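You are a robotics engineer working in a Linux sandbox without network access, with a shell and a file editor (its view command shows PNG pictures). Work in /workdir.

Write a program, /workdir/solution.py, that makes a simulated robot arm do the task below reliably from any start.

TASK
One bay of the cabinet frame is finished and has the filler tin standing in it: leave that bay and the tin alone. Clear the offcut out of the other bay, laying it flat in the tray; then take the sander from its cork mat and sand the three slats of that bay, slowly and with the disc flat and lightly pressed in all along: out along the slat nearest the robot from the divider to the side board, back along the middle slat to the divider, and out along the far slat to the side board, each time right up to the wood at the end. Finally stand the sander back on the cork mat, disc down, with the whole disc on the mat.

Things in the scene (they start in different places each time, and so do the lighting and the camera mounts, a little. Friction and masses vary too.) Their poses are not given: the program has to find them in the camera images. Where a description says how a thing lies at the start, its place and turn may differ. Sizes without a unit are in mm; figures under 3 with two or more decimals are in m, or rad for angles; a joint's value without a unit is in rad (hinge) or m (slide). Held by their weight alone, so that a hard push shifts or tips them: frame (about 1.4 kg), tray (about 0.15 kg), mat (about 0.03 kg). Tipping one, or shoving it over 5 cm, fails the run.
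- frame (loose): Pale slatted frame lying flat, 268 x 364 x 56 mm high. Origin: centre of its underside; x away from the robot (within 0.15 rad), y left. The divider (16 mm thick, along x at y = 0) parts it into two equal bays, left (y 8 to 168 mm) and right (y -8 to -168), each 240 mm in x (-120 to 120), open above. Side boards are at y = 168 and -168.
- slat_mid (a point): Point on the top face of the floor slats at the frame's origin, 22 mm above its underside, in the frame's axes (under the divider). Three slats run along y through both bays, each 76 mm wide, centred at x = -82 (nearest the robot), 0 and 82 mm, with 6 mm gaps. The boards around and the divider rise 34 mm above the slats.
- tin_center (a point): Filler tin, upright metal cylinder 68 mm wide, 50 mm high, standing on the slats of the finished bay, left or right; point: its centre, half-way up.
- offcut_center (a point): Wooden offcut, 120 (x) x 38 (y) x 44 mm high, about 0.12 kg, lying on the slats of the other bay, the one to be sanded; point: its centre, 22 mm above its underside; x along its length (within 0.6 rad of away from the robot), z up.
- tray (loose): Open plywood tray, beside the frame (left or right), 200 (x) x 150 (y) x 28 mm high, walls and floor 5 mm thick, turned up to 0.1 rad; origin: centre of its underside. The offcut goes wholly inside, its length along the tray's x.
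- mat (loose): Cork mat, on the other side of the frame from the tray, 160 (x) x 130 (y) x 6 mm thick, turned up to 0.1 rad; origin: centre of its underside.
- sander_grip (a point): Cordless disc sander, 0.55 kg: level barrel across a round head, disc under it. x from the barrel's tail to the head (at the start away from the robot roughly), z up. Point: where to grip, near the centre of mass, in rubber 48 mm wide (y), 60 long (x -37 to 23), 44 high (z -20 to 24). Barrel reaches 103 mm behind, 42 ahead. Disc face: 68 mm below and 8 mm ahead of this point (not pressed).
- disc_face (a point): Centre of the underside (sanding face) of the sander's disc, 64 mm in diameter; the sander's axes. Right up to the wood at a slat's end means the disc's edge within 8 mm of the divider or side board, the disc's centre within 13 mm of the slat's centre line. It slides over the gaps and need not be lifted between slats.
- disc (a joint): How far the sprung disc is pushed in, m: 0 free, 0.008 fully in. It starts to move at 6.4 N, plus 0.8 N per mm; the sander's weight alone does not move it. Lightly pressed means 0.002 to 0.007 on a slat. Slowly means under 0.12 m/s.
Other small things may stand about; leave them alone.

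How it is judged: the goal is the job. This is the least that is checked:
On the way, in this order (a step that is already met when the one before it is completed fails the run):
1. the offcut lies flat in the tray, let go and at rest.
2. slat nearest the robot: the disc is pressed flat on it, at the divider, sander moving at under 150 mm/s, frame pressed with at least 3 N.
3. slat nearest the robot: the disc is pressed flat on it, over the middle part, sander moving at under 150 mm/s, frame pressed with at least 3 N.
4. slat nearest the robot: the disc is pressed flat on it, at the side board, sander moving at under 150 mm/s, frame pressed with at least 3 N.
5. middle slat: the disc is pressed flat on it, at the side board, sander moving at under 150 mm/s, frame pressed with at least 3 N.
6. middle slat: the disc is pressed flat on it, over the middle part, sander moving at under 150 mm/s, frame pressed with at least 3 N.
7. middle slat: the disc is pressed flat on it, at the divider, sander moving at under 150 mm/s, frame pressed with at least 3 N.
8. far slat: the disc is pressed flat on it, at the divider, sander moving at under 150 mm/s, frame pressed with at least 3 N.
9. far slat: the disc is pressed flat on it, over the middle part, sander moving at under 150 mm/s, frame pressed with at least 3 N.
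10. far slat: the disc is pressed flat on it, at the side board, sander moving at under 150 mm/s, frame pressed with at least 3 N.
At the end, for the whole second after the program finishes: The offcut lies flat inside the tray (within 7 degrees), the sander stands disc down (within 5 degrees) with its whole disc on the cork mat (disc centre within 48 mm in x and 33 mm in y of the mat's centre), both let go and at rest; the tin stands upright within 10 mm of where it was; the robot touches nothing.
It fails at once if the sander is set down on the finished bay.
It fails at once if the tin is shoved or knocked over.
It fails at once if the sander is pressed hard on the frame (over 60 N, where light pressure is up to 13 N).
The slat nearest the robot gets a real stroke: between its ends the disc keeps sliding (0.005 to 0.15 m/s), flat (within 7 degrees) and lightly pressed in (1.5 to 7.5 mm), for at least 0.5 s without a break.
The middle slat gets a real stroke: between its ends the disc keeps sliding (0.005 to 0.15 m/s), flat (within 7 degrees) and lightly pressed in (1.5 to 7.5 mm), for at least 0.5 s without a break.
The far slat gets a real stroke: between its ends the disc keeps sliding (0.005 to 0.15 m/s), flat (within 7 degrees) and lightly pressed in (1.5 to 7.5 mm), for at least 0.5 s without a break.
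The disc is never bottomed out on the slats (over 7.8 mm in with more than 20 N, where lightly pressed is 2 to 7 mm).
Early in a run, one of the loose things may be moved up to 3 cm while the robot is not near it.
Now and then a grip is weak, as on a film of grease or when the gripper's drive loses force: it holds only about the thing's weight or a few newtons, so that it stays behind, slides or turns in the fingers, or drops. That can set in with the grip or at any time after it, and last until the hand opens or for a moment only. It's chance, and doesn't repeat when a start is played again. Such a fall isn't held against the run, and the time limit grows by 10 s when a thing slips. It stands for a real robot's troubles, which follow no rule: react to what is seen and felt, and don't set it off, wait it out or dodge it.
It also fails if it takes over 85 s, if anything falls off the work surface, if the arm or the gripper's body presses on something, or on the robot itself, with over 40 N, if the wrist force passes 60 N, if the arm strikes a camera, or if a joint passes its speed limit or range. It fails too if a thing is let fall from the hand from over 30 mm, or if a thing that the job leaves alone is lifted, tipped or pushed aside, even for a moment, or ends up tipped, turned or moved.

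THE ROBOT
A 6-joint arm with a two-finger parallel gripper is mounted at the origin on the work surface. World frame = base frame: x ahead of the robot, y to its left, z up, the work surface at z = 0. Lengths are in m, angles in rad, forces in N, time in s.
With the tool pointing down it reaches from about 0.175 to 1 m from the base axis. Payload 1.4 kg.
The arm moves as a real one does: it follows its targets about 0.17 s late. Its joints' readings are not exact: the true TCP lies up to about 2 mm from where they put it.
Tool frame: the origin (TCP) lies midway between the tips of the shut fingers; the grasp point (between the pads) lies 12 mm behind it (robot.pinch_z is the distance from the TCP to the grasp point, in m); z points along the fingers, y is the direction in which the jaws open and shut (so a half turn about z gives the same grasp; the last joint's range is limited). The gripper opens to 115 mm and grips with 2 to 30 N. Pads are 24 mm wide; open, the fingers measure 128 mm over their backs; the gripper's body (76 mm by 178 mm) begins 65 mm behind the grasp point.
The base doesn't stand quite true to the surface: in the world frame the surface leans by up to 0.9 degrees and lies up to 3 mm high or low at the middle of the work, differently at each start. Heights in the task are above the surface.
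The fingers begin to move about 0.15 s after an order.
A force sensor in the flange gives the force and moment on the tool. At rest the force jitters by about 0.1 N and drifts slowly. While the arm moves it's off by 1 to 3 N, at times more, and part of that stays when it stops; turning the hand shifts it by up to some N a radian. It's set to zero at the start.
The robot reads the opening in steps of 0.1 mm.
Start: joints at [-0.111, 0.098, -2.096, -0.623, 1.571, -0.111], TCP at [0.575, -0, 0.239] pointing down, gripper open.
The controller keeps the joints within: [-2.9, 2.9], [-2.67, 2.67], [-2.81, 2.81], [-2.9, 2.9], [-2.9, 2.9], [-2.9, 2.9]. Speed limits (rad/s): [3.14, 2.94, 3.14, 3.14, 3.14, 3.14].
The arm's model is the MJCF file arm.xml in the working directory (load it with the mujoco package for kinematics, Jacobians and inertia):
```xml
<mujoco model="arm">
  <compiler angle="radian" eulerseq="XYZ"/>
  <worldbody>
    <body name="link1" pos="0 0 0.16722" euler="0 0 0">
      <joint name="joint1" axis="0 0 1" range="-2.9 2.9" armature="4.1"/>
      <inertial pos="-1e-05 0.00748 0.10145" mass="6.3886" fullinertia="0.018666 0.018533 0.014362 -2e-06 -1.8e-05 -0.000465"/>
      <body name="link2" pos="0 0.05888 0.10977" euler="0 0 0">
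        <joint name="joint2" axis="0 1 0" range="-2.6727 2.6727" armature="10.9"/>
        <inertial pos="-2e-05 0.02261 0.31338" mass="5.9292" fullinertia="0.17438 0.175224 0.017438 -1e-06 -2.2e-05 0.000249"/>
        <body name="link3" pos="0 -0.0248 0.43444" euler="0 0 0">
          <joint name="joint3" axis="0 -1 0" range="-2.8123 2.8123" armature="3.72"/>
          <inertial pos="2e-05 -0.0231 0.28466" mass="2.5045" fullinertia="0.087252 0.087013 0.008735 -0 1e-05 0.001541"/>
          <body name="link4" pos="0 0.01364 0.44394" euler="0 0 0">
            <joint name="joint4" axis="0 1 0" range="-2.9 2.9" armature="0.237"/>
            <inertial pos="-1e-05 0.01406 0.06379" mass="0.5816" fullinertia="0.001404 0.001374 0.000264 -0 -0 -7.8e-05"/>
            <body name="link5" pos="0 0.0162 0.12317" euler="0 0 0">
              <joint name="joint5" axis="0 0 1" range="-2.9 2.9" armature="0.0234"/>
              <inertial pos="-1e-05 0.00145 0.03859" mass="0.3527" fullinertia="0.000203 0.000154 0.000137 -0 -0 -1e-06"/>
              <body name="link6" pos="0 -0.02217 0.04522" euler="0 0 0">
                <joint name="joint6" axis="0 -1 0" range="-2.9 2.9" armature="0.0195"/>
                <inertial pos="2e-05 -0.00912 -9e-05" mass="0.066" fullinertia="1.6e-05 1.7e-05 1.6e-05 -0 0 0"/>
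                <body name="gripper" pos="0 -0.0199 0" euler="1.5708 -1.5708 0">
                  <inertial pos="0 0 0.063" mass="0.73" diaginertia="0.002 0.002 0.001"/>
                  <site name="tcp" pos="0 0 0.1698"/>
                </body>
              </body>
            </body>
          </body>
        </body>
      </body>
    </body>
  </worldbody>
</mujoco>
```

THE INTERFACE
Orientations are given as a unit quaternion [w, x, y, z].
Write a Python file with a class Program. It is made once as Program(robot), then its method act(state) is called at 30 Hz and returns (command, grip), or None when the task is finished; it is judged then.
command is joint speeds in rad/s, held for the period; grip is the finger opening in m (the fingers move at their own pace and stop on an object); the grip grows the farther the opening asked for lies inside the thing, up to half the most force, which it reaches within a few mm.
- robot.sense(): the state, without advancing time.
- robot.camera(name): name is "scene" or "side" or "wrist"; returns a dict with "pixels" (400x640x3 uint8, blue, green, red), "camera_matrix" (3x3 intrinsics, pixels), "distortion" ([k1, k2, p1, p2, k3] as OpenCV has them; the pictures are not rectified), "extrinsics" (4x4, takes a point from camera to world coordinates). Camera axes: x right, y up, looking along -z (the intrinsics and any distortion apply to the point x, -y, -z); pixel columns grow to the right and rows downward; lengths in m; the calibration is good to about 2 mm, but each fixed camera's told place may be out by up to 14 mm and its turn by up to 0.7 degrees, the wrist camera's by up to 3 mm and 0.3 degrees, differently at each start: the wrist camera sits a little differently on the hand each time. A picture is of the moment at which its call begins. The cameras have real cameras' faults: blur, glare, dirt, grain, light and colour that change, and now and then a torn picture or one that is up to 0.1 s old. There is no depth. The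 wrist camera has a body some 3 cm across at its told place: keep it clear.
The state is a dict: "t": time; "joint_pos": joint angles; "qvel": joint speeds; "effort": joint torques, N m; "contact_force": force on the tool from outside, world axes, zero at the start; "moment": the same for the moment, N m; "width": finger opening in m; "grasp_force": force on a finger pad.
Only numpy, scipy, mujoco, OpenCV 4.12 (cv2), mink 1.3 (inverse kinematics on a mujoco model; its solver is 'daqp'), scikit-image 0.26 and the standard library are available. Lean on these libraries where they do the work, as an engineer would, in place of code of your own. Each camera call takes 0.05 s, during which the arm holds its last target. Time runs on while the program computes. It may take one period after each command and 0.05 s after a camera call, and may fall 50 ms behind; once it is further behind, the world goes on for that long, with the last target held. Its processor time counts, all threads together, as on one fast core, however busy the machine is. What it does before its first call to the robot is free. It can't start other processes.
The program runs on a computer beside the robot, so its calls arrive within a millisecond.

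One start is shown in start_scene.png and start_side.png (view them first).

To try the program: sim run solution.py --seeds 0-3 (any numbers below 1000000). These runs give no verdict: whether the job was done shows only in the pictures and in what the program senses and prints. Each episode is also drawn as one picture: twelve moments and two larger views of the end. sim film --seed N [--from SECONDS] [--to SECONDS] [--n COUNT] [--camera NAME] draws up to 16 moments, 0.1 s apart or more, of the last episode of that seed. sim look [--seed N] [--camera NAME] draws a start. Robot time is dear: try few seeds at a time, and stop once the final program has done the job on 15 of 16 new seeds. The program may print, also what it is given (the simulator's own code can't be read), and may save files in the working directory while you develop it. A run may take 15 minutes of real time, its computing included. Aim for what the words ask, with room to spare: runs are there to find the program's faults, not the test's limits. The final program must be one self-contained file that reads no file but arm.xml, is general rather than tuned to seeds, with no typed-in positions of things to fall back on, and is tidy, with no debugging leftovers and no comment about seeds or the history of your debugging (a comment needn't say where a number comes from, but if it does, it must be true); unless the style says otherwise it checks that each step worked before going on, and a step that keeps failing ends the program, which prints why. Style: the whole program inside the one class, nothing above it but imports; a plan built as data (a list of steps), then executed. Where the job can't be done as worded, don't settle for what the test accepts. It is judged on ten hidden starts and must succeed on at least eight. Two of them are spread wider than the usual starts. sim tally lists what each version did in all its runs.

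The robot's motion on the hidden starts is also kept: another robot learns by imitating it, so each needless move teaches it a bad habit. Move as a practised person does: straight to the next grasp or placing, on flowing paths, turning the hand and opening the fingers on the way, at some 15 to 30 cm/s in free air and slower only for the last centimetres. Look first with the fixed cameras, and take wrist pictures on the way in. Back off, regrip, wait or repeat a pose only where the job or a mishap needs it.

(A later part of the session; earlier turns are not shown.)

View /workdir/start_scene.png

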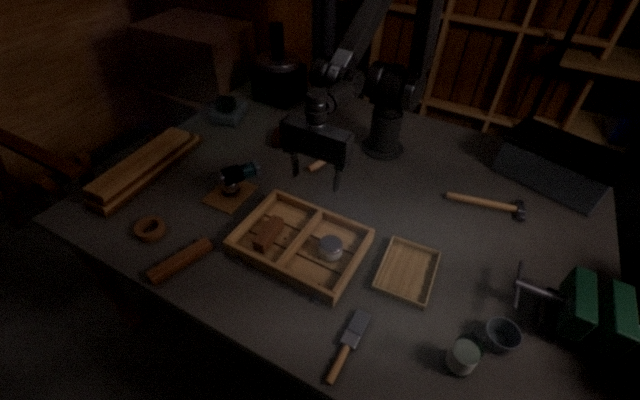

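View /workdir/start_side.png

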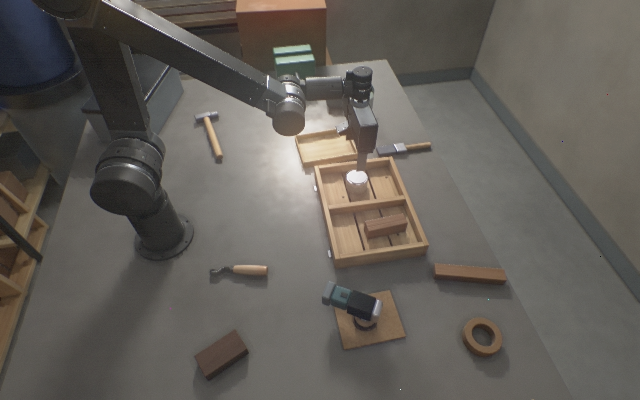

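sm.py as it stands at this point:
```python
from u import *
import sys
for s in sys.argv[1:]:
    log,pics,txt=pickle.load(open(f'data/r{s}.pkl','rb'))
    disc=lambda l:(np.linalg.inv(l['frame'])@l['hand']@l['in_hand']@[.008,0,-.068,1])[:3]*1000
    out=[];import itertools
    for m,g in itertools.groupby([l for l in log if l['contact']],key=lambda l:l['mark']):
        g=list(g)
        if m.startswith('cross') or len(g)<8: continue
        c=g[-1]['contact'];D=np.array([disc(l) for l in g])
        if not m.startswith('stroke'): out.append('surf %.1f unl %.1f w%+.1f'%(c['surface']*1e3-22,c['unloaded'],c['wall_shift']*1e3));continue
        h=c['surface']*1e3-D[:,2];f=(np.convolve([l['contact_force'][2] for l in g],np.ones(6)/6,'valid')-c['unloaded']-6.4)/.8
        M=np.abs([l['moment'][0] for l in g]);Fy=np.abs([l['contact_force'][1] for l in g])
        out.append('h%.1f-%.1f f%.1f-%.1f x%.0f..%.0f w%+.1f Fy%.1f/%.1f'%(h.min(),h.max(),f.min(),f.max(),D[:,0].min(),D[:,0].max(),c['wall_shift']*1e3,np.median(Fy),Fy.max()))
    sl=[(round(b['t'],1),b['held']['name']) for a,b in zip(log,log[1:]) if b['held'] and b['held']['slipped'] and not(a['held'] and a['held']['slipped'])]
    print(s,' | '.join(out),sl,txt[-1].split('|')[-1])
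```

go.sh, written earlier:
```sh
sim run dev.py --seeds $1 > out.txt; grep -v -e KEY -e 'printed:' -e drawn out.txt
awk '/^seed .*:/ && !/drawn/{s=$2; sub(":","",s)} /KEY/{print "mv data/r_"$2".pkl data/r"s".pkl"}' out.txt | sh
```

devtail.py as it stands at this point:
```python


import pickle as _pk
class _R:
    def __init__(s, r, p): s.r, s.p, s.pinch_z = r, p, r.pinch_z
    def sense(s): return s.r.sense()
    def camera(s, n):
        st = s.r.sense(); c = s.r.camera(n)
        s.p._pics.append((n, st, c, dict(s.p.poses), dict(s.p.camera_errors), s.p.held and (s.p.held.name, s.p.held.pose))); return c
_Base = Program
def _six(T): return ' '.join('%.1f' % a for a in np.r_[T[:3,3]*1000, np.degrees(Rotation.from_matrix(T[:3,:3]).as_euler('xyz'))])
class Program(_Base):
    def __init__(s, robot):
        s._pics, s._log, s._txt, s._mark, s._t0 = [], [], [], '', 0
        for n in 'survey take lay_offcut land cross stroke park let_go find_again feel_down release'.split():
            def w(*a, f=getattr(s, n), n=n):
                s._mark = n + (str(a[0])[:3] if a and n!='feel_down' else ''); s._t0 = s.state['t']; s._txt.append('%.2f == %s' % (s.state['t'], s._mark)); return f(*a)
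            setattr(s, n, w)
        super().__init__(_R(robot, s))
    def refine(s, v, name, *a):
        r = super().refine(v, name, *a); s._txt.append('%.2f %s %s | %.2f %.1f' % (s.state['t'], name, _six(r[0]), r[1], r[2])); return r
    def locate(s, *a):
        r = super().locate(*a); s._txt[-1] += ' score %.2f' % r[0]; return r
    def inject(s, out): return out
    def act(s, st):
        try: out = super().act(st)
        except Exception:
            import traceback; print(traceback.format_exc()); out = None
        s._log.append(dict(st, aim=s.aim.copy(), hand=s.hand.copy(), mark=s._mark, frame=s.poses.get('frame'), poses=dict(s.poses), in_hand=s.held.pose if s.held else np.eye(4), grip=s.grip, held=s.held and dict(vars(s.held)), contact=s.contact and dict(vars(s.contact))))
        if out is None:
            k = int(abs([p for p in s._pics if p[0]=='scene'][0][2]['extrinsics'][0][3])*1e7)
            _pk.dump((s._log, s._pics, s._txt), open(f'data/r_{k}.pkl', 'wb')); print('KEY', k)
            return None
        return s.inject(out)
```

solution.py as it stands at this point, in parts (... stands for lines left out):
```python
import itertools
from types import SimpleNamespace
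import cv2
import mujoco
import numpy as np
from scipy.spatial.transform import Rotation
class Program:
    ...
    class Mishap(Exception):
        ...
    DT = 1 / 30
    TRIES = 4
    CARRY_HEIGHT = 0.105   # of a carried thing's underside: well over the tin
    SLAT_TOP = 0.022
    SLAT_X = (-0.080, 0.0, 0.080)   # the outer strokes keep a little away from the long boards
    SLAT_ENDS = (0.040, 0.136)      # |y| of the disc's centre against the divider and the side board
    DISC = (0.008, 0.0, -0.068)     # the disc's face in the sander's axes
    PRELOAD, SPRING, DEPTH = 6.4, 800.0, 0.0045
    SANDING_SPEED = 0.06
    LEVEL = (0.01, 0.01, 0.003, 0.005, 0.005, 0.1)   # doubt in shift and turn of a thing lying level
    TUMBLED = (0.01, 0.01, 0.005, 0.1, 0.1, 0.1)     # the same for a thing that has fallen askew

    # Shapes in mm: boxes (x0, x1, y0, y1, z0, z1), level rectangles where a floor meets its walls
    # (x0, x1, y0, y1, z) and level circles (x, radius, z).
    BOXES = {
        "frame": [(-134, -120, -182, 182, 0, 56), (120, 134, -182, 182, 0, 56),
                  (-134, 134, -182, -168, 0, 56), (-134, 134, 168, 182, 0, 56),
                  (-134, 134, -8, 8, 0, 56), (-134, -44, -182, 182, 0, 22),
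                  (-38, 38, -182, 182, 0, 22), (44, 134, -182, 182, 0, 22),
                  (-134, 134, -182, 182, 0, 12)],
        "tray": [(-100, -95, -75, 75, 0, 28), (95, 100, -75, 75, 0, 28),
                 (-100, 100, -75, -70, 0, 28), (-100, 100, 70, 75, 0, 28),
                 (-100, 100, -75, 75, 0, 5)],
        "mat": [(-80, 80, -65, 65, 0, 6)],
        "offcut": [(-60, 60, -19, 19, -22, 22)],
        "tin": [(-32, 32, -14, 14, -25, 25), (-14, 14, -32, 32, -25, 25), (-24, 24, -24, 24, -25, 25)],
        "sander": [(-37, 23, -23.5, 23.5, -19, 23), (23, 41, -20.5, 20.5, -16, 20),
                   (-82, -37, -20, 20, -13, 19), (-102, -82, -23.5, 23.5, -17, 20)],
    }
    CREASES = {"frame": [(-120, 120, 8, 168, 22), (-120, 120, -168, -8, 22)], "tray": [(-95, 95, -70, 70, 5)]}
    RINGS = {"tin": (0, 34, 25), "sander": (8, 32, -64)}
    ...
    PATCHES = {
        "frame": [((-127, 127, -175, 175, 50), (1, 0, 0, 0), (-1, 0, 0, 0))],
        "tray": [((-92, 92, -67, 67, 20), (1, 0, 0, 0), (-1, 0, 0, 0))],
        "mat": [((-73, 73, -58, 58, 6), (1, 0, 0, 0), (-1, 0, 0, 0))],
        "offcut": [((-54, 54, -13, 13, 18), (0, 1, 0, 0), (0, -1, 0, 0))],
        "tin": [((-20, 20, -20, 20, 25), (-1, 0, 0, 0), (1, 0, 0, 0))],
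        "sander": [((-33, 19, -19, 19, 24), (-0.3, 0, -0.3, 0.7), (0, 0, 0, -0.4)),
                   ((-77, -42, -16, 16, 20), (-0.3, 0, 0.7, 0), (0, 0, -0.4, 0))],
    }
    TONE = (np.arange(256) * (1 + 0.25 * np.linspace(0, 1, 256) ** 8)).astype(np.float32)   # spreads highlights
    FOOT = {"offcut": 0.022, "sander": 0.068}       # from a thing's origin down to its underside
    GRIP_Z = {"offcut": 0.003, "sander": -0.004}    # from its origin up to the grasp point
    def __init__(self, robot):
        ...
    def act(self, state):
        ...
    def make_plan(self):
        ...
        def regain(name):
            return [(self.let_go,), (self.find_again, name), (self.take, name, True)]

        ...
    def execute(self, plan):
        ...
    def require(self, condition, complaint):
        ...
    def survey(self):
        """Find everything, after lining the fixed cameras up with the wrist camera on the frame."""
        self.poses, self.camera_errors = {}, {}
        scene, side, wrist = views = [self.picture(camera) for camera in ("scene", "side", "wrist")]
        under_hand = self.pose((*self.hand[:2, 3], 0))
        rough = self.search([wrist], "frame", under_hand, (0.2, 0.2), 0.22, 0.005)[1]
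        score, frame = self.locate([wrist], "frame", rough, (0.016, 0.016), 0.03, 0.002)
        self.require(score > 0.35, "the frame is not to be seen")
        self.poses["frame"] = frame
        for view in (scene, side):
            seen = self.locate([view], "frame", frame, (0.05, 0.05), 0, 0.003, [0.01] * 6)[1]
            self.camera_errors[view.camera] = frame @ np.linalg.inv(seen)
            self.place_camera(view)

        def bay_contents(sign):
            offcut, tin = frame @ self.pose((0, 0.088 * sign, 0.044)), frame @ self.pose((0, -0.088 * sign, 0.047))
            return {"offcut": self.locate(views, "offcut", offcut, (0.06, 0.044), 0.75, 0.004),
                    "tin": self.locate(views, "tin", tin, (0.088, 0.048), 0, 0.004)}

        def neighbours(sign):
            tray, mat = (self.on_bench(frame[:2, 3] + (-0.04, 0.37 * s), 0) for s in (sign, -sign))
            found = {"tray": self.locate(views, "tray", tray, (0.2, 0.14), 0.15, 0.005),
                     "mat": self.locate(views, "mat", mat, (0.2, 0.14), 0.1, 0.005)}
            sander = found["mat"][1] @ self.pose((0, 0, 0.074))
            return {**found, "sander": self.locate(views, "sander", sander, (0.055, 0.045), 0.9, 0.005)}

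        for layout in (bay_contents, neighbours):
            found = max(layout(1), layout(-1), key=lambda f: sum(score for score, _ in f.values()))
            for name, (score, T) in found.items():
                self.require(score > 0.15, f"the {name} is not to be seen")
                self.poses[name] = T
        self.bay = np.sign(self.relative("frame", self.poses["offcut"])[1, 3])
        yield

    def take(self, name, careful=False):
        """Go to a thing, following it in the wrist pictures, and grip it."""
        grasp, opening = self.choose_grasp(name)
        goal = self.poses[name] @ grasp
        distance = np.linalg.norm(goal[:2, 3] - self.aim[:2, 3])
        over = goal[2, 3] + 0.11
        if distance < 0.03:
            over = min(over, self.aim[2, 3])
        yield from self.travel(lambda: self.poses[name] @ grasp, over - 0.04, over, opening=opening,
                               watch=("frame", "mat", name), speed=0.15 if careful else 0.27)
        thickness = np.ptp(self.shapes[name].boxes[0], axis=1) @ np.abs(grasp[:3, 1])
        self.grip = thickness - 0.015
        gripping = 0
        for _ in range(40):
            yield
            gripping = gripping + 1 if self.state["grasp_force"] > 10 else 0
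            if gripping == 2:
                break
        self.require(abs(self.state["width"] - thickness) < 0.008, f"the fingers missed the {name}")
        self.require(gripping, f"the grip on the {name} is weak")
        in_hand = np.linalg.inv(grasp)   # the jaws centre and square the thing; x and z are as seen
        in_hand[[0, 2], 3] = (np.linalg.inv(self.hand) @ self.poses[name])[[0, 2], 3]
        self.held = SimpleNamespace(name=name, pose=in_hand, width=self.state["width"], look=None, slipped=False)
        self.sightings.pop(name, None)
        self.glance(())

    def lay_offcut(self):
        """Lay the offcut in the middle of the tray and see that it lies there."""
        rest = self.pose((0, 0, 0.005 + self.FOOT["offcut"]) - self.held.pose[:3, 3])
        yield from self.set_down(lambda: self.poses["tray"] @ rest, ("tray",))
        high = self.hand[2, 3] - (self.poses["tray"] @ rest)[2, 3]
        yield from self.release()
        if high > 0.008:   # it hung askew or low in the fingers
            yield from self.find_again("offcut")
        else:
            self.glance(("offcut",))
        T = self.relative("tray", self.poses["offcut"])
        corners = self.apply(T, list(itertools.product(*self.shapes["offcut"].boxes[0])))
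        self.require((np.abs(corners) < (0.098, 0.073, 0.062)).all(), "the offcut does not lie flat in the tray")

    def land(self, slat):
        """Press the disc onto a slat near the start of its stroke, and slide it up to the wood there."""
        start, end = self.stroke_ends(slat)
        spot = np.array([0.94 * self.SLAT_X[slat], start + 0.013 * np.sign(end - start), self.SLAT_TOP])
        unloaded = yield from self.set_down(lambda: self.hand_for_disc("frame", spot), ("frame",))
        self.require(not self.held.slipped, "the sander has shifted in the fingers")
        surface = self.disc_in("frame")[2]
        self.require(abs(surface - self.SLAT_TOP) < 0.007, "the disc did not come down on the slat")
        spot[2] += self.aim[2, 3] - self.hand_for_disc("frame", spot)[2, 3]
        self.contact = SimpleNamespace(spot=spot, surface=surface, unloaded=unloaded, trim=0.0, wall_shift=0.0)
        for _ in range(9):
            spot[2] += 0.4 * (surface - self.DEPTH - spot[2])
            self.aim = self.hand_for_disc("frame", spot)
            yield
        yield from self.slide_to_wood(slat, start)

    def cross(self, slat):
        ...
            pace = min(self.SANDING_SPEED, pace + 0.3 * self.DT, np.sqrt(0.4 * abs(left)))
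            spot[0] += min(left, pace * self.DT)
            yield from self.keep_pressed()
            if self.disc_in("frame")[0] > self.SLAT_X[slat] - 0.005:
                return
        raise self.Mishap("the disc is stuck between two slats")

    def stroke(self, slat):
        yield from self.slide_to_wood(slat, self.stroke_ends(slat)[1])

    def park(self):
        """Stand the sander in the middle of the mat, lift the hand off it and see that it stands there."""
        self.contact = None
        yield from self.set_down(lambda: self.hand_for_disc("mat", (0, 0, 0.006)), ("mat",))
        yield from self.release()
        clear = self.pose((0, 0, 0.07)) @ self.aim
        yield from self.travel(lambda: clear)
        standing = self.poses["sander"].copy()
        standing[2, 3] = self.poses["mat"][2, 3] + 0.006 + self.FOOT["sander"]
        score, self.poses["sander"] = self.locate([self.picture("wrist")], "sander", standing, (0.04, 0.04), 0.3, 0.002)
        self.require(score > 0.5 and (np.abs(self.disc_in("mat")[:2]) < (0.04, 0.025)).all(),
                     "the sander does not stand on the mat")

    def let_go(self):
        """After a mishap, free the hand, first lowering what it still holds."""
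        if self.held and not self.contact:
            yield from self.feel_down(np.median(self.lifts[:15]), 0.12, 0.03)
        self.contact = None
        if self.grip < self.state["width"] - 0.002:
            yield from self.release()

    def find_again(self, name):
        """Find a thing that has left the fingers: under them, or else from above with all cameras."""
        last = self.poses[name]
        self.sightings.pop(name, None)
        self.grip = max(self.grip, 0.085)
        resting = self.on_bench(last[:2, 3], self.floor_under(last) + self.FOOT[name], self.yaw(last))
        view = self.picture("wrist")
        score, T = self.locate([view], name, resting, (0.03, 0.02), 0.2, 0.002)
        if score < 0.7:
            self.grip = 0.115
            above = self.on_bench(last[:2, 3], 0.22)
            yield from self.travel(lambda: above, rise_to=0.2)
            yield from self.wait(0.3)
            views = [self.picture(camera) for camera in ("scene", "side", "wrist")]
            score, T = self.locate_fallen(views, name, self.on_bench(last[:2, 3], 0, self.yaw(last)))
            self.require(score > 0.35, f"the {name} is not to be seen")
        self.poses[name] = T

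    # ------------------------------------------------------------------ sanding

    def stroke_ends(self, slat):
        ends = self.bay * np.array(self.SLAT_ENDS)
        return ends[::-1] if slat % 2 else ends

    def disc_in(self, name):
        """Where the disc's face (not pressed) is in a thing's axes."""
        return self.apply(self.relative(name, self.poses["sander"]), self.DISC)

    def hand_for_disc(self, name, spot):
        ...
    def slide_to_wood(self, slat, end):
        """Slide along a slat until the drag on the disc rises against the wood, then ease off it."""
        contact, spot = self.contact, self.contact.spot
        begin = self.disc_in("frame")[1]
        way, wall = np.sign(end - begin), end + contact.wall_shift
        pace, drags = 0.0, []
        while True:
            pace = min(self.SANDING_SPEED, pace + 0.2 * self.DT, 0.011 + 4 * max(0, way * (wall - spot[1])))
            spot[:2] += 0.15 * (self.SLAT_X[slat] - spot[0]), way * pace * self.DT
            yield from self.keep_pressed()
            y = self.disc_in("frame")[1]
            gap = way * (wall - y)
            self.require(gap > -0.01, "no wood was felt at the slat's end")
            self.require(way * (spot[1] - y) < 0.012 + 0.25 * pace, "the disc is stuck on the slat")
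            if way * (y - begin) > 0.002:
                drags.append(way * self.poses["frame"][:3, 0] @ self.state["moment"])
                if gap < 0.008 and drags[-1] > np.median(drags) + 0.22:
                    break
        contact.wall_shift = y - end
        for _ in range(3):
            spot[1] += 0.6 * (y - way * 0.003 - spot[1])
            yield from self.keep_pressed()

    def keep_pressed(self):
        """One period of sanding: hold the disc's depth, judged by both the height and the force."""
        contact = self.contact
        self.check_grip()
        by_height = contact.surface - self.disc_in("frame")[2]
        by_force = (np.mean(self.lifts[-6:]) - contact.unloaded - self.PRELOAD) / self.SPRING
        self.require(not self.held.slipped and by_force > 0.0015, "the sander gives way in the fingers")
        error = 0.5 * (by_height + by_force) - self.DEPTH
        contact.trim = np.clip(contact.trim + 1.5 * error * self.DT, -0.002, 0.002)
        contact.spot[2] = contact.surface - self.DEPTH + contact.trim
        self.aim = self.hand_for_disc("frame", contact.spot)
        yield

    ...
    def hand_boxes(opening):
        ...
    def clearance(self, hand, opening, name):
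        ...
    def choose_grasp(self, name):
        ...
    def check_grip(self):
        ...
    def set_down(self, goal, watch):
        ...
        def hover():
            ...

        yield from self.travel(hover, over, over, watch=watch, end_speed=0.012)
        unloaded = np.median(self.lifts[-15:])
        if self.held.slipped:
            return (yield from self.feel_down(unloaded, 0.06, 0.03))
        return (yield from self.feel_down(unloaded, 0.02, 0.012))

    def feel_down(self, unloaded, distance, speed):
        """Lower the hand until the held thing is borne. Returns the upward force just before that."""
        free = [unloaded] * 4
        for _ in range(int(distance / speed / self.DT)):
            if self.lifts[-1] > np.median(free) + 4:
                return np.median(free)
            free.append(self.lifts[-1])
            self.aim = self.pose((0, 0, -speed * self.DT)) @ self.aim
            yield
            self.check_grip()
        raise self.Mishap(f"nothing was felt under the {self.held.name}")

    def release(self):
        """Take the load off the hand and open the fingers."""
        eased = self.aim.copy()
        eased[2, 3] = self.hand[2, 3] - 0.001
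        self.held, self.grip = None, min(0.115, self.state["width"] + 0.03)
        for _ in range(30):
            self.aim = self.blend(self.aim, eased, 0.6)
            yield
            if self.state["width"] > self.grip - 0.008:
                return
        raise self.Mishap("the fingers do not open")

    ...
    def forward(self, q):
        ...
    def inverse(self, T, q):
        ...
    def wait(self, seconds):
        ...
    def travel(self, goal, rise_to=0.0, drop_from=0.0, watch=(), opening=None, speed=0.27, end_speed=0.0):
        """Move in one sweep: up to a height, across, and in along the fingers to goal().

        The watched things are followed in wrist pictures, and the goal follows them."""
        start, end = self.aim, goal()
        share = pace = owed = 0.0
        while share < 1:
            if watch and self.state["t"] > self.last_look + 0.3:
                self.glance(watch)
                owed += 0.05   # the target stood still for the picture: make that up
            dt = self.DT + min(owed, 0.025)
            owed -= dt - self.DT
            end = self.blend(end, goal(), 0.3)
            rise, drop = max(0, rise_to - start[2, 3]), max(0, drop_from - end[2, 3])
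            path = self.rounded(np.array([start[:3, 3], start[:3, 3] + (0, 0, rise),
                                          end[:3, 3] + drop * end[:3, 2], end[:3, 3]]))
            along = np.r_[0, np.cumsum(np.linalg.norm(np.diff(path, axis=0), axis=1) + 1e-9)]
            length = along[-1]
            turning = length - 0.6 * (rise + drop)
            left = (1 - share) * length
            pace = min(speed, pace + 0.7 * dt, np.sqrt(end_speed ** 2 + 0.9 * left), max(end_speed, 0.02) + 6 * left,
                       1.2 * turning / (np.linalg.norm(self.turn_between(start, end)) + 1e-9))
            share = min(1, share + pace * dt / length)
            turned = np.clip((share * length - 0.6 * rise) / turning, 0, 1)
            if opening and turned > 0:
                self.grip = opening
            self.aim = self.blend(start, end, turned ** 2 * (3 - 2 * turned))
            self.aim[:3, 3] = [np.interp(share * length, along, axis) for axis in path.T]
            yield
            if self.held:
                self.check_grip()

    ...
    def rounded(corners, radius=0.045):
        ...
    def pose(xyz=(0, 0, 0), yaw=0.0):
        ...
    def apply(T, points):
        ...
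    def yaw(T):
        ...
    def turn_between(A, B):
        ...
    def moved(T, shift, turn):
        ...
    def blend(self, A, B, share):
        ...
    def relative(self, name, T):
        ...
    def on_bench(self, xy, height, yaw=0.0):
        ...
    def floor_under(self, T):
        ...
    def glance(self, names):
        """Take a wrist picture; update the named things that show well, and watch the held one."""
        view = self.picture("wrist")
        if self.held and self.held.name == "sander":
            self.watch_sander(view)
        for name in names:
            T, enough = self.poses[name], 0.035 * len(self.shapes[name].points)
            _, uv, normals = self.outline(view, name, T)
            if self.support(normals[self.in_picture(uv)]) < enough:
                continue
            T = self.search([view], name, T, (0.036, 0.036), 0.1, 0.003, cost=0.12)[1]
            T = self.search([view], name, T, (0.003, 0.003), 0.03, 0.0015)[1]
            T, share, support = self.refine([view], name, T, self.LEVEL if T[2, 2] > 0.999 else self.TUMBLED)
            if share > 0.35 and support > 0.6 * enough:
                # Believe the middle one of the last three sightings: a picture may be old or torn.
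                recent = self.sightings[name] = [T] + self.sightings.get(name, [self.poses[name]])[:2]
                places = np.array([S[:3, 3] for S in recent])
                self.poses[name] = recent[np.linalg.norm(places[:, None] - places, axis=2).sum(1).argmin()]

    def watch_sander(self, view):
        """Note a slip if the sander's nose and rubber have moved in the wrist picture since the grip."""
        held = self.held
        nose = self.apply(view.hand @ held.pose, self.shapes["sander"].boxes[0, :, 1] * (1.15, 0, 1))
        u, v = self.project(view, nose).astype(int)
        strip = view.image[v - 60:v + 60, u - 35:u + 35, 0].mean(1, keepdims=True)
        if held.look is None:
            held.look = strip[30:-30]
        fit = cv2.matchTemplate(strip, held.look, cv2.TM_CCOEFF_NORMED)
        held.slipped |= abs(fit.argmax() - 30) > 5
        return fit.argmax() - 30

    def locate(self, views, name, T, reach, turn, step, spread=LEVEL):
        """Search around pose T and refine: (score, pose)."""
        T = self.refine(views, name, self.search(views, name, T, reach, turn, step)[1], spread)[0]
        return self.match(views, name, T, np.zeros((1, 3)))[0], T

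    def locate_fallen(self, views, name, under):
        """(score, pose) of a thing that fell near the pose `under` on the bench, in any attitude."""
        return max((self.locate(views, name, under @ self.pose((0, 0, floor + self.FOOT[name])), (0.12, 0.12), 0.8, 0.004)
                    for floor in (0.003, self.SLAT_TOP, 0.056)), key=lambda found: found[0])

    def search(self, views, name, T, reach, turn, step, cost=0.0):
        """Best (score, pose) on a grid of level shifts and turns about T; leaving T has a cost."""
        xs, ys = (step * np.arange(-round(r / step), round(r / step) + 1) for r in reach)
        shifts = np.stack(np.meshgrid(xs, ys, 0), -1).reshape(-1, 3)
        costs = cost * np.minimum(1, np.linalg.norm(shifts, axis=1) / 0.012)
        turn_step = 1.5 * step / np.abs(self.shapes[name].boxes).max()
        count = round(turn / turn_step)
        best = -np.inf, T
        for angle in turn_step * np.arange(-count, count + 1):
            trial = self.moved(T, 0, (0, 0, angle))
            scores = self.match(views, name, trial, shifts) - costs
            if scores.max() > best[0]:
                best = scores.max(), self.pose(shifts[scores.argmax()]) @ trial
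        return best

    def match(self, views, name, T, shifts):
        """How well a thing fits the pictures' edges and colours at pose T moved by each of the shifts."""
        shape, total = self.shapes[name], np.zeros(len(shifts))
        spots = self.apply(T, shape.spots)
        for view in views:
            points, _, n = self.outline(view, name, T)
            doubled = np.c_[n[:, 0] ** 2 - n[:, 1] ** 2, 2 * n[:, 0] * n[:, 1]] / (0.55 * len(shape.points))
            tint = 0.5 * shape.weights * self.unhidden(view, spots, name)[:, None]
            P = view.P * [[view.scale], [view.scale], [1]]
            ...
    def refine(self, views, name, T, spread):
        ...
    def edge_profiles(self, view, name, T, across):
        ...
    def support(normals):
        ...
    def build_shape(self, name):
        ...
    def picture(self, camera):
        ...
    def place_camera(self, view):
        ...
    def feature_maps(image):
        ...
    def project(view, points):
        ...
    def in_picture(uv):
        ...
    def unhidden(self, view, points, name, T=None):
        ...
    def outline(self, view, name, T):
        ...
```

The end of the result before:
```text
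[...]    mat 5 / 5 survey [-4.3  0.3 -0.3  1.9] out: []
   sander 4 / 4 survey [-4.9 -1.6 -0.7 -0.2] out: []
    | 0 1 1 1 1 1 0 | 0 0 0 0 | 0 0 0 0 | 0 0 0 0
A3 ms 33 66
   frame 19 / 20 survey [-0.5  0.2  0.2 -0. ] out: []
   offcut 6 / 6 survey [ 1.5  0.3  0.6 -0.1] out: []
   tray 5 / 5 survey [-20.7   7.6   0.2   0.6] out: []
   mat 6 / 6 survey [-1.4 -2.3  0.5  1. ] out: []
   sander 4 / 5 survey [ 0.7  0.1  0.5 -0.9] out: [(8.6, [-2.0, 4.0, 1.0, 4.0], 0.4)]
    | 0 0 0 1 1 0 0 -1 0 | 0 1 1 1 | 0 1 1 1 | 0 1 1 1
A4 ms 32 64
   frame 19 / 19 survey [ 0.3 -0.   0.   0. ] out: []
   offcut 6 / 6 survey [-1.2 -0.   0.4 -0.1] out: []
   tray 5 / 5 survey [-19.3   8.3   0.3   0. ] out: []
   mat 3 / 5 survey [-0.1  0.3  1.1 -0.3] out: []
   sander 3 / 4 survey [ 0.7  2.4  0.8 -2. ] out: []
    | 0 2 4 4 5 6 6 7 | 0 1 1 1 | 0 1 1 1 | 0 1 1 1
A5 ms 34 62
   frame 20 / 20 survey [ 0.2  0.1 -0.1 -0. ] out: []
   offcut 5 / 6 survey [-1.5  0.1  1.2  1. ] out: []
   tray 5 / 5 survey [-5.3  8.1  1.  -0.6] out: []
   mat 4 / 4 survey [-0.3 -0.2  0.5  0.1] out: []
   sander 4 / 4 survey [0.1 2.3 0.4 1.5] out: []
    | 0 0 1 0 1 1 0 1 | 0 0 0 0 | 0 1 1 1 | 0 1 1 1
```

```bash
cd /workdir; cat > ed.py <<'E'
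s=open('solution.py').read()
def rep(a,b):
    global s
    assert s.count(a)==1,(s.count(a),a)
    s=s.replace(a,b);open('solution.py','w').write(s)
def fn(name,new):
    global s
    import re
    a=s.index("    def %s("%name);b=a+re.search(r"\n\n    (def |@|# ---)",s[a:]).start()
    s=s[:a]+new.strip('\n')+s[b:];open('solution.py','w').write(s)
E
python3 - <<'E'
from ed import *
rep("        return fit.argmax() - 30\n","")
rep("drags.append(way *","drags.append(-way *")
rep("self.LEVEL if T[2, 2] > 0.999 else self.TUMBLED","self.LEVEL")
rep('''            T = self.search([view], name, T, (0.036, 0.036), 0.1, 0.003, cost=0.12)[1]''','''            T = self.search([view], name, T, (0.042, 0.042), 0.08, 0.003, cost=0.12)[1]''')
rep('''look=None, slipped=False)''','''look=None,
                                    slipped=False, borne=True, refuge=None)''')
rep('''        self.require(not self.held.slipped, "the sander has shifted in the fingers")''','''        self.require(not self.held.slipped, "the sander has slipped in the fingers")''')
fn("set_down",'''
    def set_down(self, goal, watch, may_turn_back=True):
        """Carry the held thing to goal() and lower it until it is borne. Returns the upward force before that."""
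        held, start = self.held, self.aim
        lean_out, lean_in = self.lean(start), self.lean(goal())
        held.borne = False
        if may_turn_back:
            held.refuge = self.pose(lean_out) @ start
        over = self.poses["frame"][2, 3] + self.CARRY_HEIGHT + self.FOOT[held.name] - held.pose[2, 3]
        distance = np.linalg.norm((goal() - start)[:2, 3])
        if distance < 0.03 or (lean_out.any() and lean_in.any()):   # nothing lies in between
            over, lean_out = max(start[2, 3], goal()[2, 3] + 0.025), 0

        def hover():
            return self.pose(lean_in + (0, 0, 0.03) if held.slipped else (0, 0, 0.003)) @ goal()

        for _ in self.travel(hover, over, over, watch, end_speed=0.012, leans=(lean_out, lean_in)):
            yield
            early = may_turn_back and np.linalg.norm((self.aim - start)[:2, 3]) < 0.25 * distance
            self.require(not (held.slipped and early), f"the {held.name} is slipping in the fingers")
        speed, reach = (0.03, 0.06) if held.slipped else (0.012, 0.025)
        free = self.lifts[-8:]
        for _ in range(int(reach / speed / self.DT)):
            if self.lifts[-1] > np.median(free) + 4:
                held.borne = True
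                return np.median(free)
            free.append(self.lifts[-1])
            self.aim = self.pose((0, 0, -speed * self.DT)) @ self.aim
            yield
            self.check_grip()
        raise self.Mishap(f"nothing was felt under the {held.name}")

    def lean(self, hand):
        """For the sander in the bay, a small shift away from the boards; otherwise none."""
        inward = (0, 0.088 * self.bay) - self.apply(self.relative("frame", hand @ self.held.pose), self.DISC)[:2]
        if self.held.name != "sander" or (np.abs(inward) > (0.095, 0.055)).any():
            return np.zeros(3)
        return self.poses["frame"][:3, :2] @ np.clip(inward, -0.022, 0.022)
''')
import ed,re
a=ed.s.index("    def feel_down(");b=ed.s.index("    def release(");rep(ed.s[a:b],"")
fn("let_go",'''
    def let_go(self):
        """After a mishap, free the hand, first putting back what it still holds aloft."""
        self.contact = None
        if self.held and not self.held.borne:
            refuge = self.held.refuge
            yield from self.set_down(lambda: refuge, (), may_turn_back=False)
        if self.grip < self.state["width"] - 0.002:
            yield from self.release()
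''')
fn("find_again",'''
    def find_again(self, name):
        """Find a thing that has left the fingers: standing right under them, or else further off."""
        last = self.poses[name]
        self.sightings.pop(name, None)
        under = self.on_bench(last[:2, 3], 0, self.yaw(last))
        standing = under @ self.pose((0, 0, self.floor_under(last) + self.FOOT[name]))
        views = yield from self.look_from(standing[2, 3] + 0.08)
        T = self.locate(views, name, standing, (0.045, 0.045), 0.4, 0.003)[1]
        score, T = self.locate(views[-1:], name, T, (0.004, 0.004), 0.05, 0.002)
        if score < 0.65:
            views = yield from self.look_from(0.23)
            score, T = self.locate_fallen(views, name, under)
            self.require(score > 0.3, f"the {name} is not to be seen")
        self.poses[name] = T

    def look_from(self, height):
        """Raise the open hand to at least a height, and return a picture from each camera."""
        above = self.on_bench(self.aim[:2, 3], max(height, self.aim[2, 3] + 0.005), self.yaw(self.aim))
        yield from self.travel(lambda: above, rise_to=above[2, 3] - 0.01, opening=0.1)
        yield from self.wait(0.3)
        return [self.picture(camera) for camera in self.CAMERAS]
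''')
rep('''views = [self.picture(camera) for camera in ("scene", "side", "wrist")]''','''views = [self.picture(camera) for camera in self.CAMERAS]''')
rep('''    TRIES = 4
''','''    TRIES = 5
    CAMERAS = ("scene", "side", "wrist")
''')
fn("locate_fallen",'''
    def locate_fallen(self, views, name, under):
        """(score, pose) of a thing that fell near the pose `under` on the bench, level or askew."""
        score, level = max((self.locate(views, name, under @ self.pose((0, 0, floor + self.FOOT[name])),
                                        (0.12, 0.12), 1.55, 0.005)
                            for floor in (0.003, self.SLAT_TOP, 0.04, 0.06)), key=lambda found: found[0])
        cube = np.array(list(itertools.product(range(-4, 5), repeat=3)))

        def best_near(T, angles, step, count):
            found = []
            for attitude in itertools.product(*angles):
                trial = self.moved(T, 0, T[:3, :3] @ Rotation.from_euler("xyz", attitude).as_rotvec())
                scores = self.match(views, name, trial, step * cube)
                found.append((scores.max(), self.pose(step * cube[scores.argmax()]) @ trial))
            return sorted(found, key=lambda f: -f[0])[:count]

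        rolls = np.linspace(-1.57, 1.57, 9) if name == "sander" else np.linspace(-0.8, 1.6, 7)
        rough = best_near(level, (rolls, np.linspace(-0.6, 0.6, 5), (-0.15, 0, 0.15)), 0.006, 4)
        askew = max((best_near(T, [(-0.13, 0, 0.13)] * 2 + [(-0.06, 0, 0.06)], 0.002, 1)[0] for _, T in rough),
                    key=lambda found: found[0])
        if askew[0] < score + 0.06:
            return score, level
        return askew[0], self.refine(views, name, askew[1], self.TUMBLED)[0]
''')
rep("TUMBLED = (0.01, 0.01, 0.005, 0.1, 0.1, 0.1)     #","TUMBLED = (0.01, 0.01, 0.003, 0.05, 0.05, 0.1)   #")
fn("travel",'''
    def travel(self, goal, rise_to=0.0, drop_from=0.0, watch=(), opening=None, speed=0.27, end_speed=0.0,
               leans=(0, 0)):
        """Move in one sweep: up to a height, across, and in along the fingers to goal().

        The watched things are followed in wrist pictures, and the goal follows them.
        The leans shift the path's two upper corners."""
        start, end = self.aim, goal()
        share = pace = 0.0
        picture_due = False
        while share < 1:
            # The target stands still for a picture: make that up just before and just after it.
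            dt = self.DT + 0.025 * picture_due
            if picture_due:
                self.glance(watch)
            picture_due = bool(watch) and self.state["t"] > self.last_look + 0.27
            dt += 0.025 * picture_due
            wanted = goal()
            end = self.blend(end, wanted, min(0.3, 0.005 / (np.linalg.norm((wanted - end)[:3, 3]) + 1e-9)))
            rise, drop = max(0, rise_to - start[2, 3]), max(0, drop_from - end[2, 3])
            path = self.rounded(np.array([start[:3, 3], start[:3, 3] + (0, 0, rise) + leans[0],
                                          end[:3, 3] + drop * end[:3, 2] + leans[1], end[:3, 3]]))
            along = np.r_[0, np.cumsum(np.linalg.norm(np.diff(path, axis=0), axis=1) + 1e-9)]
            length = along[-1]
            turning, left = length - 0.6 * (rise + drop), (1 - share) * length
            pace = min(speed, pace + 0.7 * dt, np.sqrt(end_speed ** 2 + 0.9 * left), 0.018 + 20 * speed * left,
                       1.2 * turning / (np.linalg.norm(self.turn_between(start, end)) + 1e-9))
            share = min(1, share + pace * dt / length)
            turned = np.clip((share * length - 0.6 * rise) / turning, 0, 1)
            if opening and turned > 0:
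                self.grip = opening
            self.aim = self.blend(start, end, turned ** 2 * (3 - 2 * turned))
            self.aim[:3, 3] = [np.interp(share * length, along, axis) for axis in path.T]
            yield
            if self.lifts[-1] > max(self.lifts[:-3], default=0) + 10:
                self.aim = self.pose((0, 0, 0.02)) @ self.hand
                yield from self.wait(0.4)
                raise self.Mishap("the hand met something on its way")
            if self.held:
                self.check_grip()
''')
rep("turning, left = length - 0.6 * (rise + drop), (1 - share) * length","turning, left = max(length - 0.6 * (rise + drop), 0.2 * length), (1 - share) * length")
rep("turned = np.clip((share * length - 0.6 * rise) / turning, 0, 1)","turned = np.clip((share * length - min(0.6 * rise, length - turning)) / turning, 0, 1)")
rep('''        distance = np.linalg.norm(goal[:2, 3] - self.aim[:2, 3])
        over = goal[2, 3] + 0.11
        if distance < 0.03:
''','''        over = goal[2, 3] + 0.11
        if np.linalg.norm((goal - self.aim)[:2, 3]) < 0.06:
''')
E
sed -i 's/ feel_down / /' devtail.py; cat solution.py devtail.py > dev.py; sh go.sh 0; python3 sm.py 0; python3 tr.py 0
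```

View /workdir/a.png

```text
seed 0: ran (29.4 s, 0.7 s of it while the program computed)
  peaks (forces smoothed over 0.04 s; joint_speed as a share of its limit): {'wrist_N': 11.64, 'joint_speed': 0.42}
    Job done.
1 run
0 surf 0.7 unl -4.9 w+0.8 | h4.0-4.7 f3.8-5.0 x-79..-79 w+1.3 Fy2.5/6.1 | h4.3-4.5 f3.7-5.4 x-4..2 w+0.5 Fy2.4/5.9 | h3.7-4.5 f3.9-5.1 x76..82 w+0.6 Fy2.3/6.4 []  0.50 16.9 score 0.71
```

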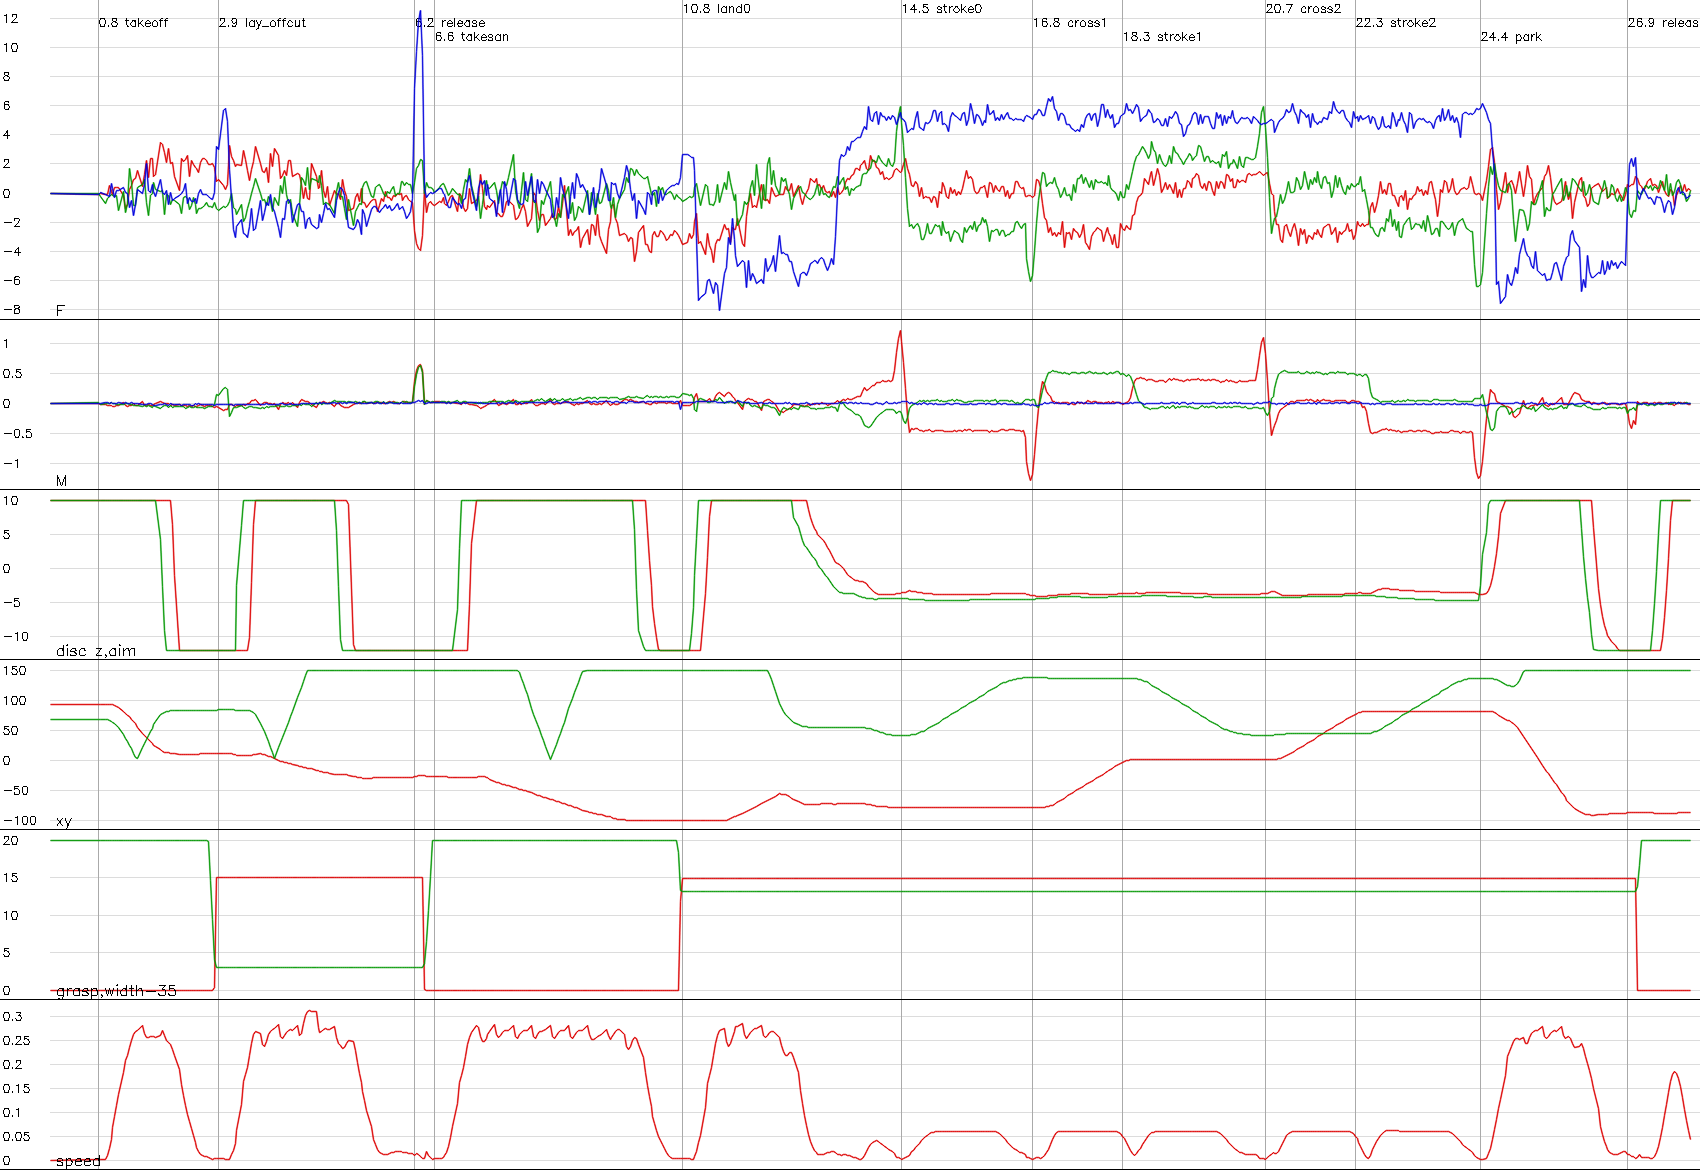

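```bash
cd /workdir; python3 - <<'E'
from ed import *
fn("stroke",'''
    def stroke(self, slat):
        """Sand one slat; a wrist picture before and after shows whether the sander has stayed put in the fingers."""
        self.glance(())
        yield from self.slide_to_wood(slat, self.stroke_ends(slat)[1])
        self.glance(())
        self.require(not self.held.slipped, "the sander has slipped in the fingers")
''')
rep("by_force > 0.0015","by_force > 0.0022")
E
python3 - <<'E'
s=open('/workdir/devtail.py').read()
s=s.replace("    def inject(","""    def watch_sander(s, v):
        mt = cv2.matchTemplate
        def spy(*a):
            r = mt(*a); s._txt.append('%.2f shift %d' % (s.state['t'], r.argmax()-30)); return r
        cv2.matchTemplate = spy; super().watch_sander(v); cv2.matchTemplate = mt
    def inject(""")
open('/workdir/devtail.py','w').write(s)
s=open('/workdir/sm.py').read()
s+="    print('    shifts',*[t.split()[-1] for t in txt if 'shift' in t])\n"
open('/workdir/sm.py','w').write(s)
E
cat solution.py devtail.py > dev.py; sh go.sh 6-11; python3 sm.py 6 7 8 9 10 11
```

```text
seed 6: ran (29.99 s, 0.74 s of it while the program computed)
  peaks (forces smoothed over 0.04 s; joint_speed as a share of its limit): {'wrist_N': 9.15, 'joint_speed': 0.25}
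    Job done.
seed 7: ran (35.88 s, 0.77 s of it while the program computed)
  peaks (forces smoothed over 0.04 s; joint_speed as a share of its limit): {'wrist_N': 11.53, 'joint_speed': 0.32}
    18.9 s, sand the middle slat: the sander gives way in the fingers
    Job done.
seed 8: ran (30.4 s, 0.77 s of it while the program computed)
  peaks (forces smoothed over 0.04 s; joint_speed as a share of its limit): {'wrist_N': 8.57, 'joint_speed': 0.39}
    Job done.
seed 9: ran (30.21 s, 0.72 s of it while the program computed)
  peaks (forces smoothed over 0.04 s; joint_speed as a share of its limit): {'wrist_N': 13.45, 'joint_speed': 0.29}
    Job done.
seed 10: ran (29.41 s, 0.61 s of it while the program computed)
  peaks (forces smoothed over 0.04 s; joint_speed as a share of its limit): {'wrist_N': 9.55, 'joint_speed': 0.27}
    Job done.
seed 11: ran (41.84 s, 0.82 s of it while the program computed)
  peaks (forces smoothed over 0.04 s; joint_speed as a share of its limit): {'wrist_N': 9.44, 'joint_speed': 0.27}
    13.9 s, fetch the sander: the sander gives way in the fingers
    20.7 s, sand the near slat: the sander gives way in the fingers
    Job done.
6 run
6 surf -0.6 unl -4.8 w+0.9 | h3.9-4.4 f4.4-5.7 x-79..-78 w+1.2 Fy3.2/6.6 | h4.0-4.3 f3.6-5.1 x-4..2 w+0.6 Fy3.0/6.2 | h3.8-4.8 f3.2-5.2 x76..82 w+0.7 Fy2.9/6.5 []  0.52 17.8 score 0.68
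    shifts 0 0 0 0 -1 -1 -2 -3 -3 -3 -3 -2 -3 -2 -2 -1 -2 -2 -4 -5 -4 -4 -4
7 surf -1.9 unl -4.5 w-1.1 | h4.2-4.6 f3.9-5.2 x-79..-78 w-0.8 Fy2.8/5.5 | surf -1.3 unl -4.8 w-0.5 | h4.2-4.5 f4.0-5.6 x2..2 w-0.8 Fy2.7/6.5 | h3.6-4.4 f4.2-5.3 x75..82 w-1.0 Fy3.1/7.3 []  0.49 15.8 score 0.79
    shifts 0 0 0 1 1 1 1 0 0 9 0 1 1 0 0 0 1 1 1 1 1 1 2
8 surf -1.7 unl -4.6 w-0.9 | h3.8-4.5 f3.9-5.2 x-79..-78 w-0.5 Fy2.3/5.9 | h4.3-4.6 f4.0-4.9 x-5..2 w-0.9 Fy3.0/5.9 | h4.3-5.1 f3.1-4.5 x77..82 w-0.4 Fy2.4/5.5 []  0.57 14.8 score 0.84
    shifts 0 1 1 1 1 1 1 1 1 0 0 0 1 -1 -1 -1 1 1 2 1 2 1 1 0
9 surf -0.5 unl -5.3 w+1.8 | h4.2-4.6 f3.8-5.3 x-80..-79 w+1.5 Fy2.4/5.3 | h4.4-4.7 f3.8-4.6 x-5..2 w+1.7 Fy2.7/6.2 | h4.5-5.3 f3.0-4.6 x75..81 w+1.2 Fy2.3/5.2 []  0.49 9.7 score 0.75
    shifts 0 0 0 1 1 2 2 3 3 2 4 3 3 3 3 4 3 3 2 2 1 1 0 0
10 surf -2.1 unl -4.6 w-2.2 | h3.9-4.8 f3.8-5.3 x-79..-79 w-2.5 Fy2.5/5.3 | h4.6-4.9 f3.4-4.9 x-4..2 w-2.4 Fy2.9/6.3 | h4.7-5.3 f3.4-4.7 x76..81 w-3.1 Fy2.4/5.7 []  0.51 14.6 score 0.86
    shifts 0 0 0 0 0 0 0 0 0 0 0 0 0 0 0 0 0 0 0
11 surf 0.1 unl -4.5 w+1.1 | h3.9-4.6 f2.8-5.4 x-79..-78 w+1.1 Fy2.7/5.5 | surf 1.9 unl -4.7 w+1.0 | h3.9-4.2 f4.4-5.7 x-79..-78 w+1.4 Fy2.7/5.5 | h3.9-4.1 f4.5-5.4 x-4..2 w+1.0 Fy2.4/4.9 | h3.4-4.2 f4.1-5.9 x76..82 w+1.4 Fy2.7/6.5 []  0.55 14.8 score 0.75
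    shifts 0 1 0 0 0 0 0 0 0 0 0 0 0 0 1 1 0 0 0 1 1 0 1 1 1 1 1 1 1 1
```

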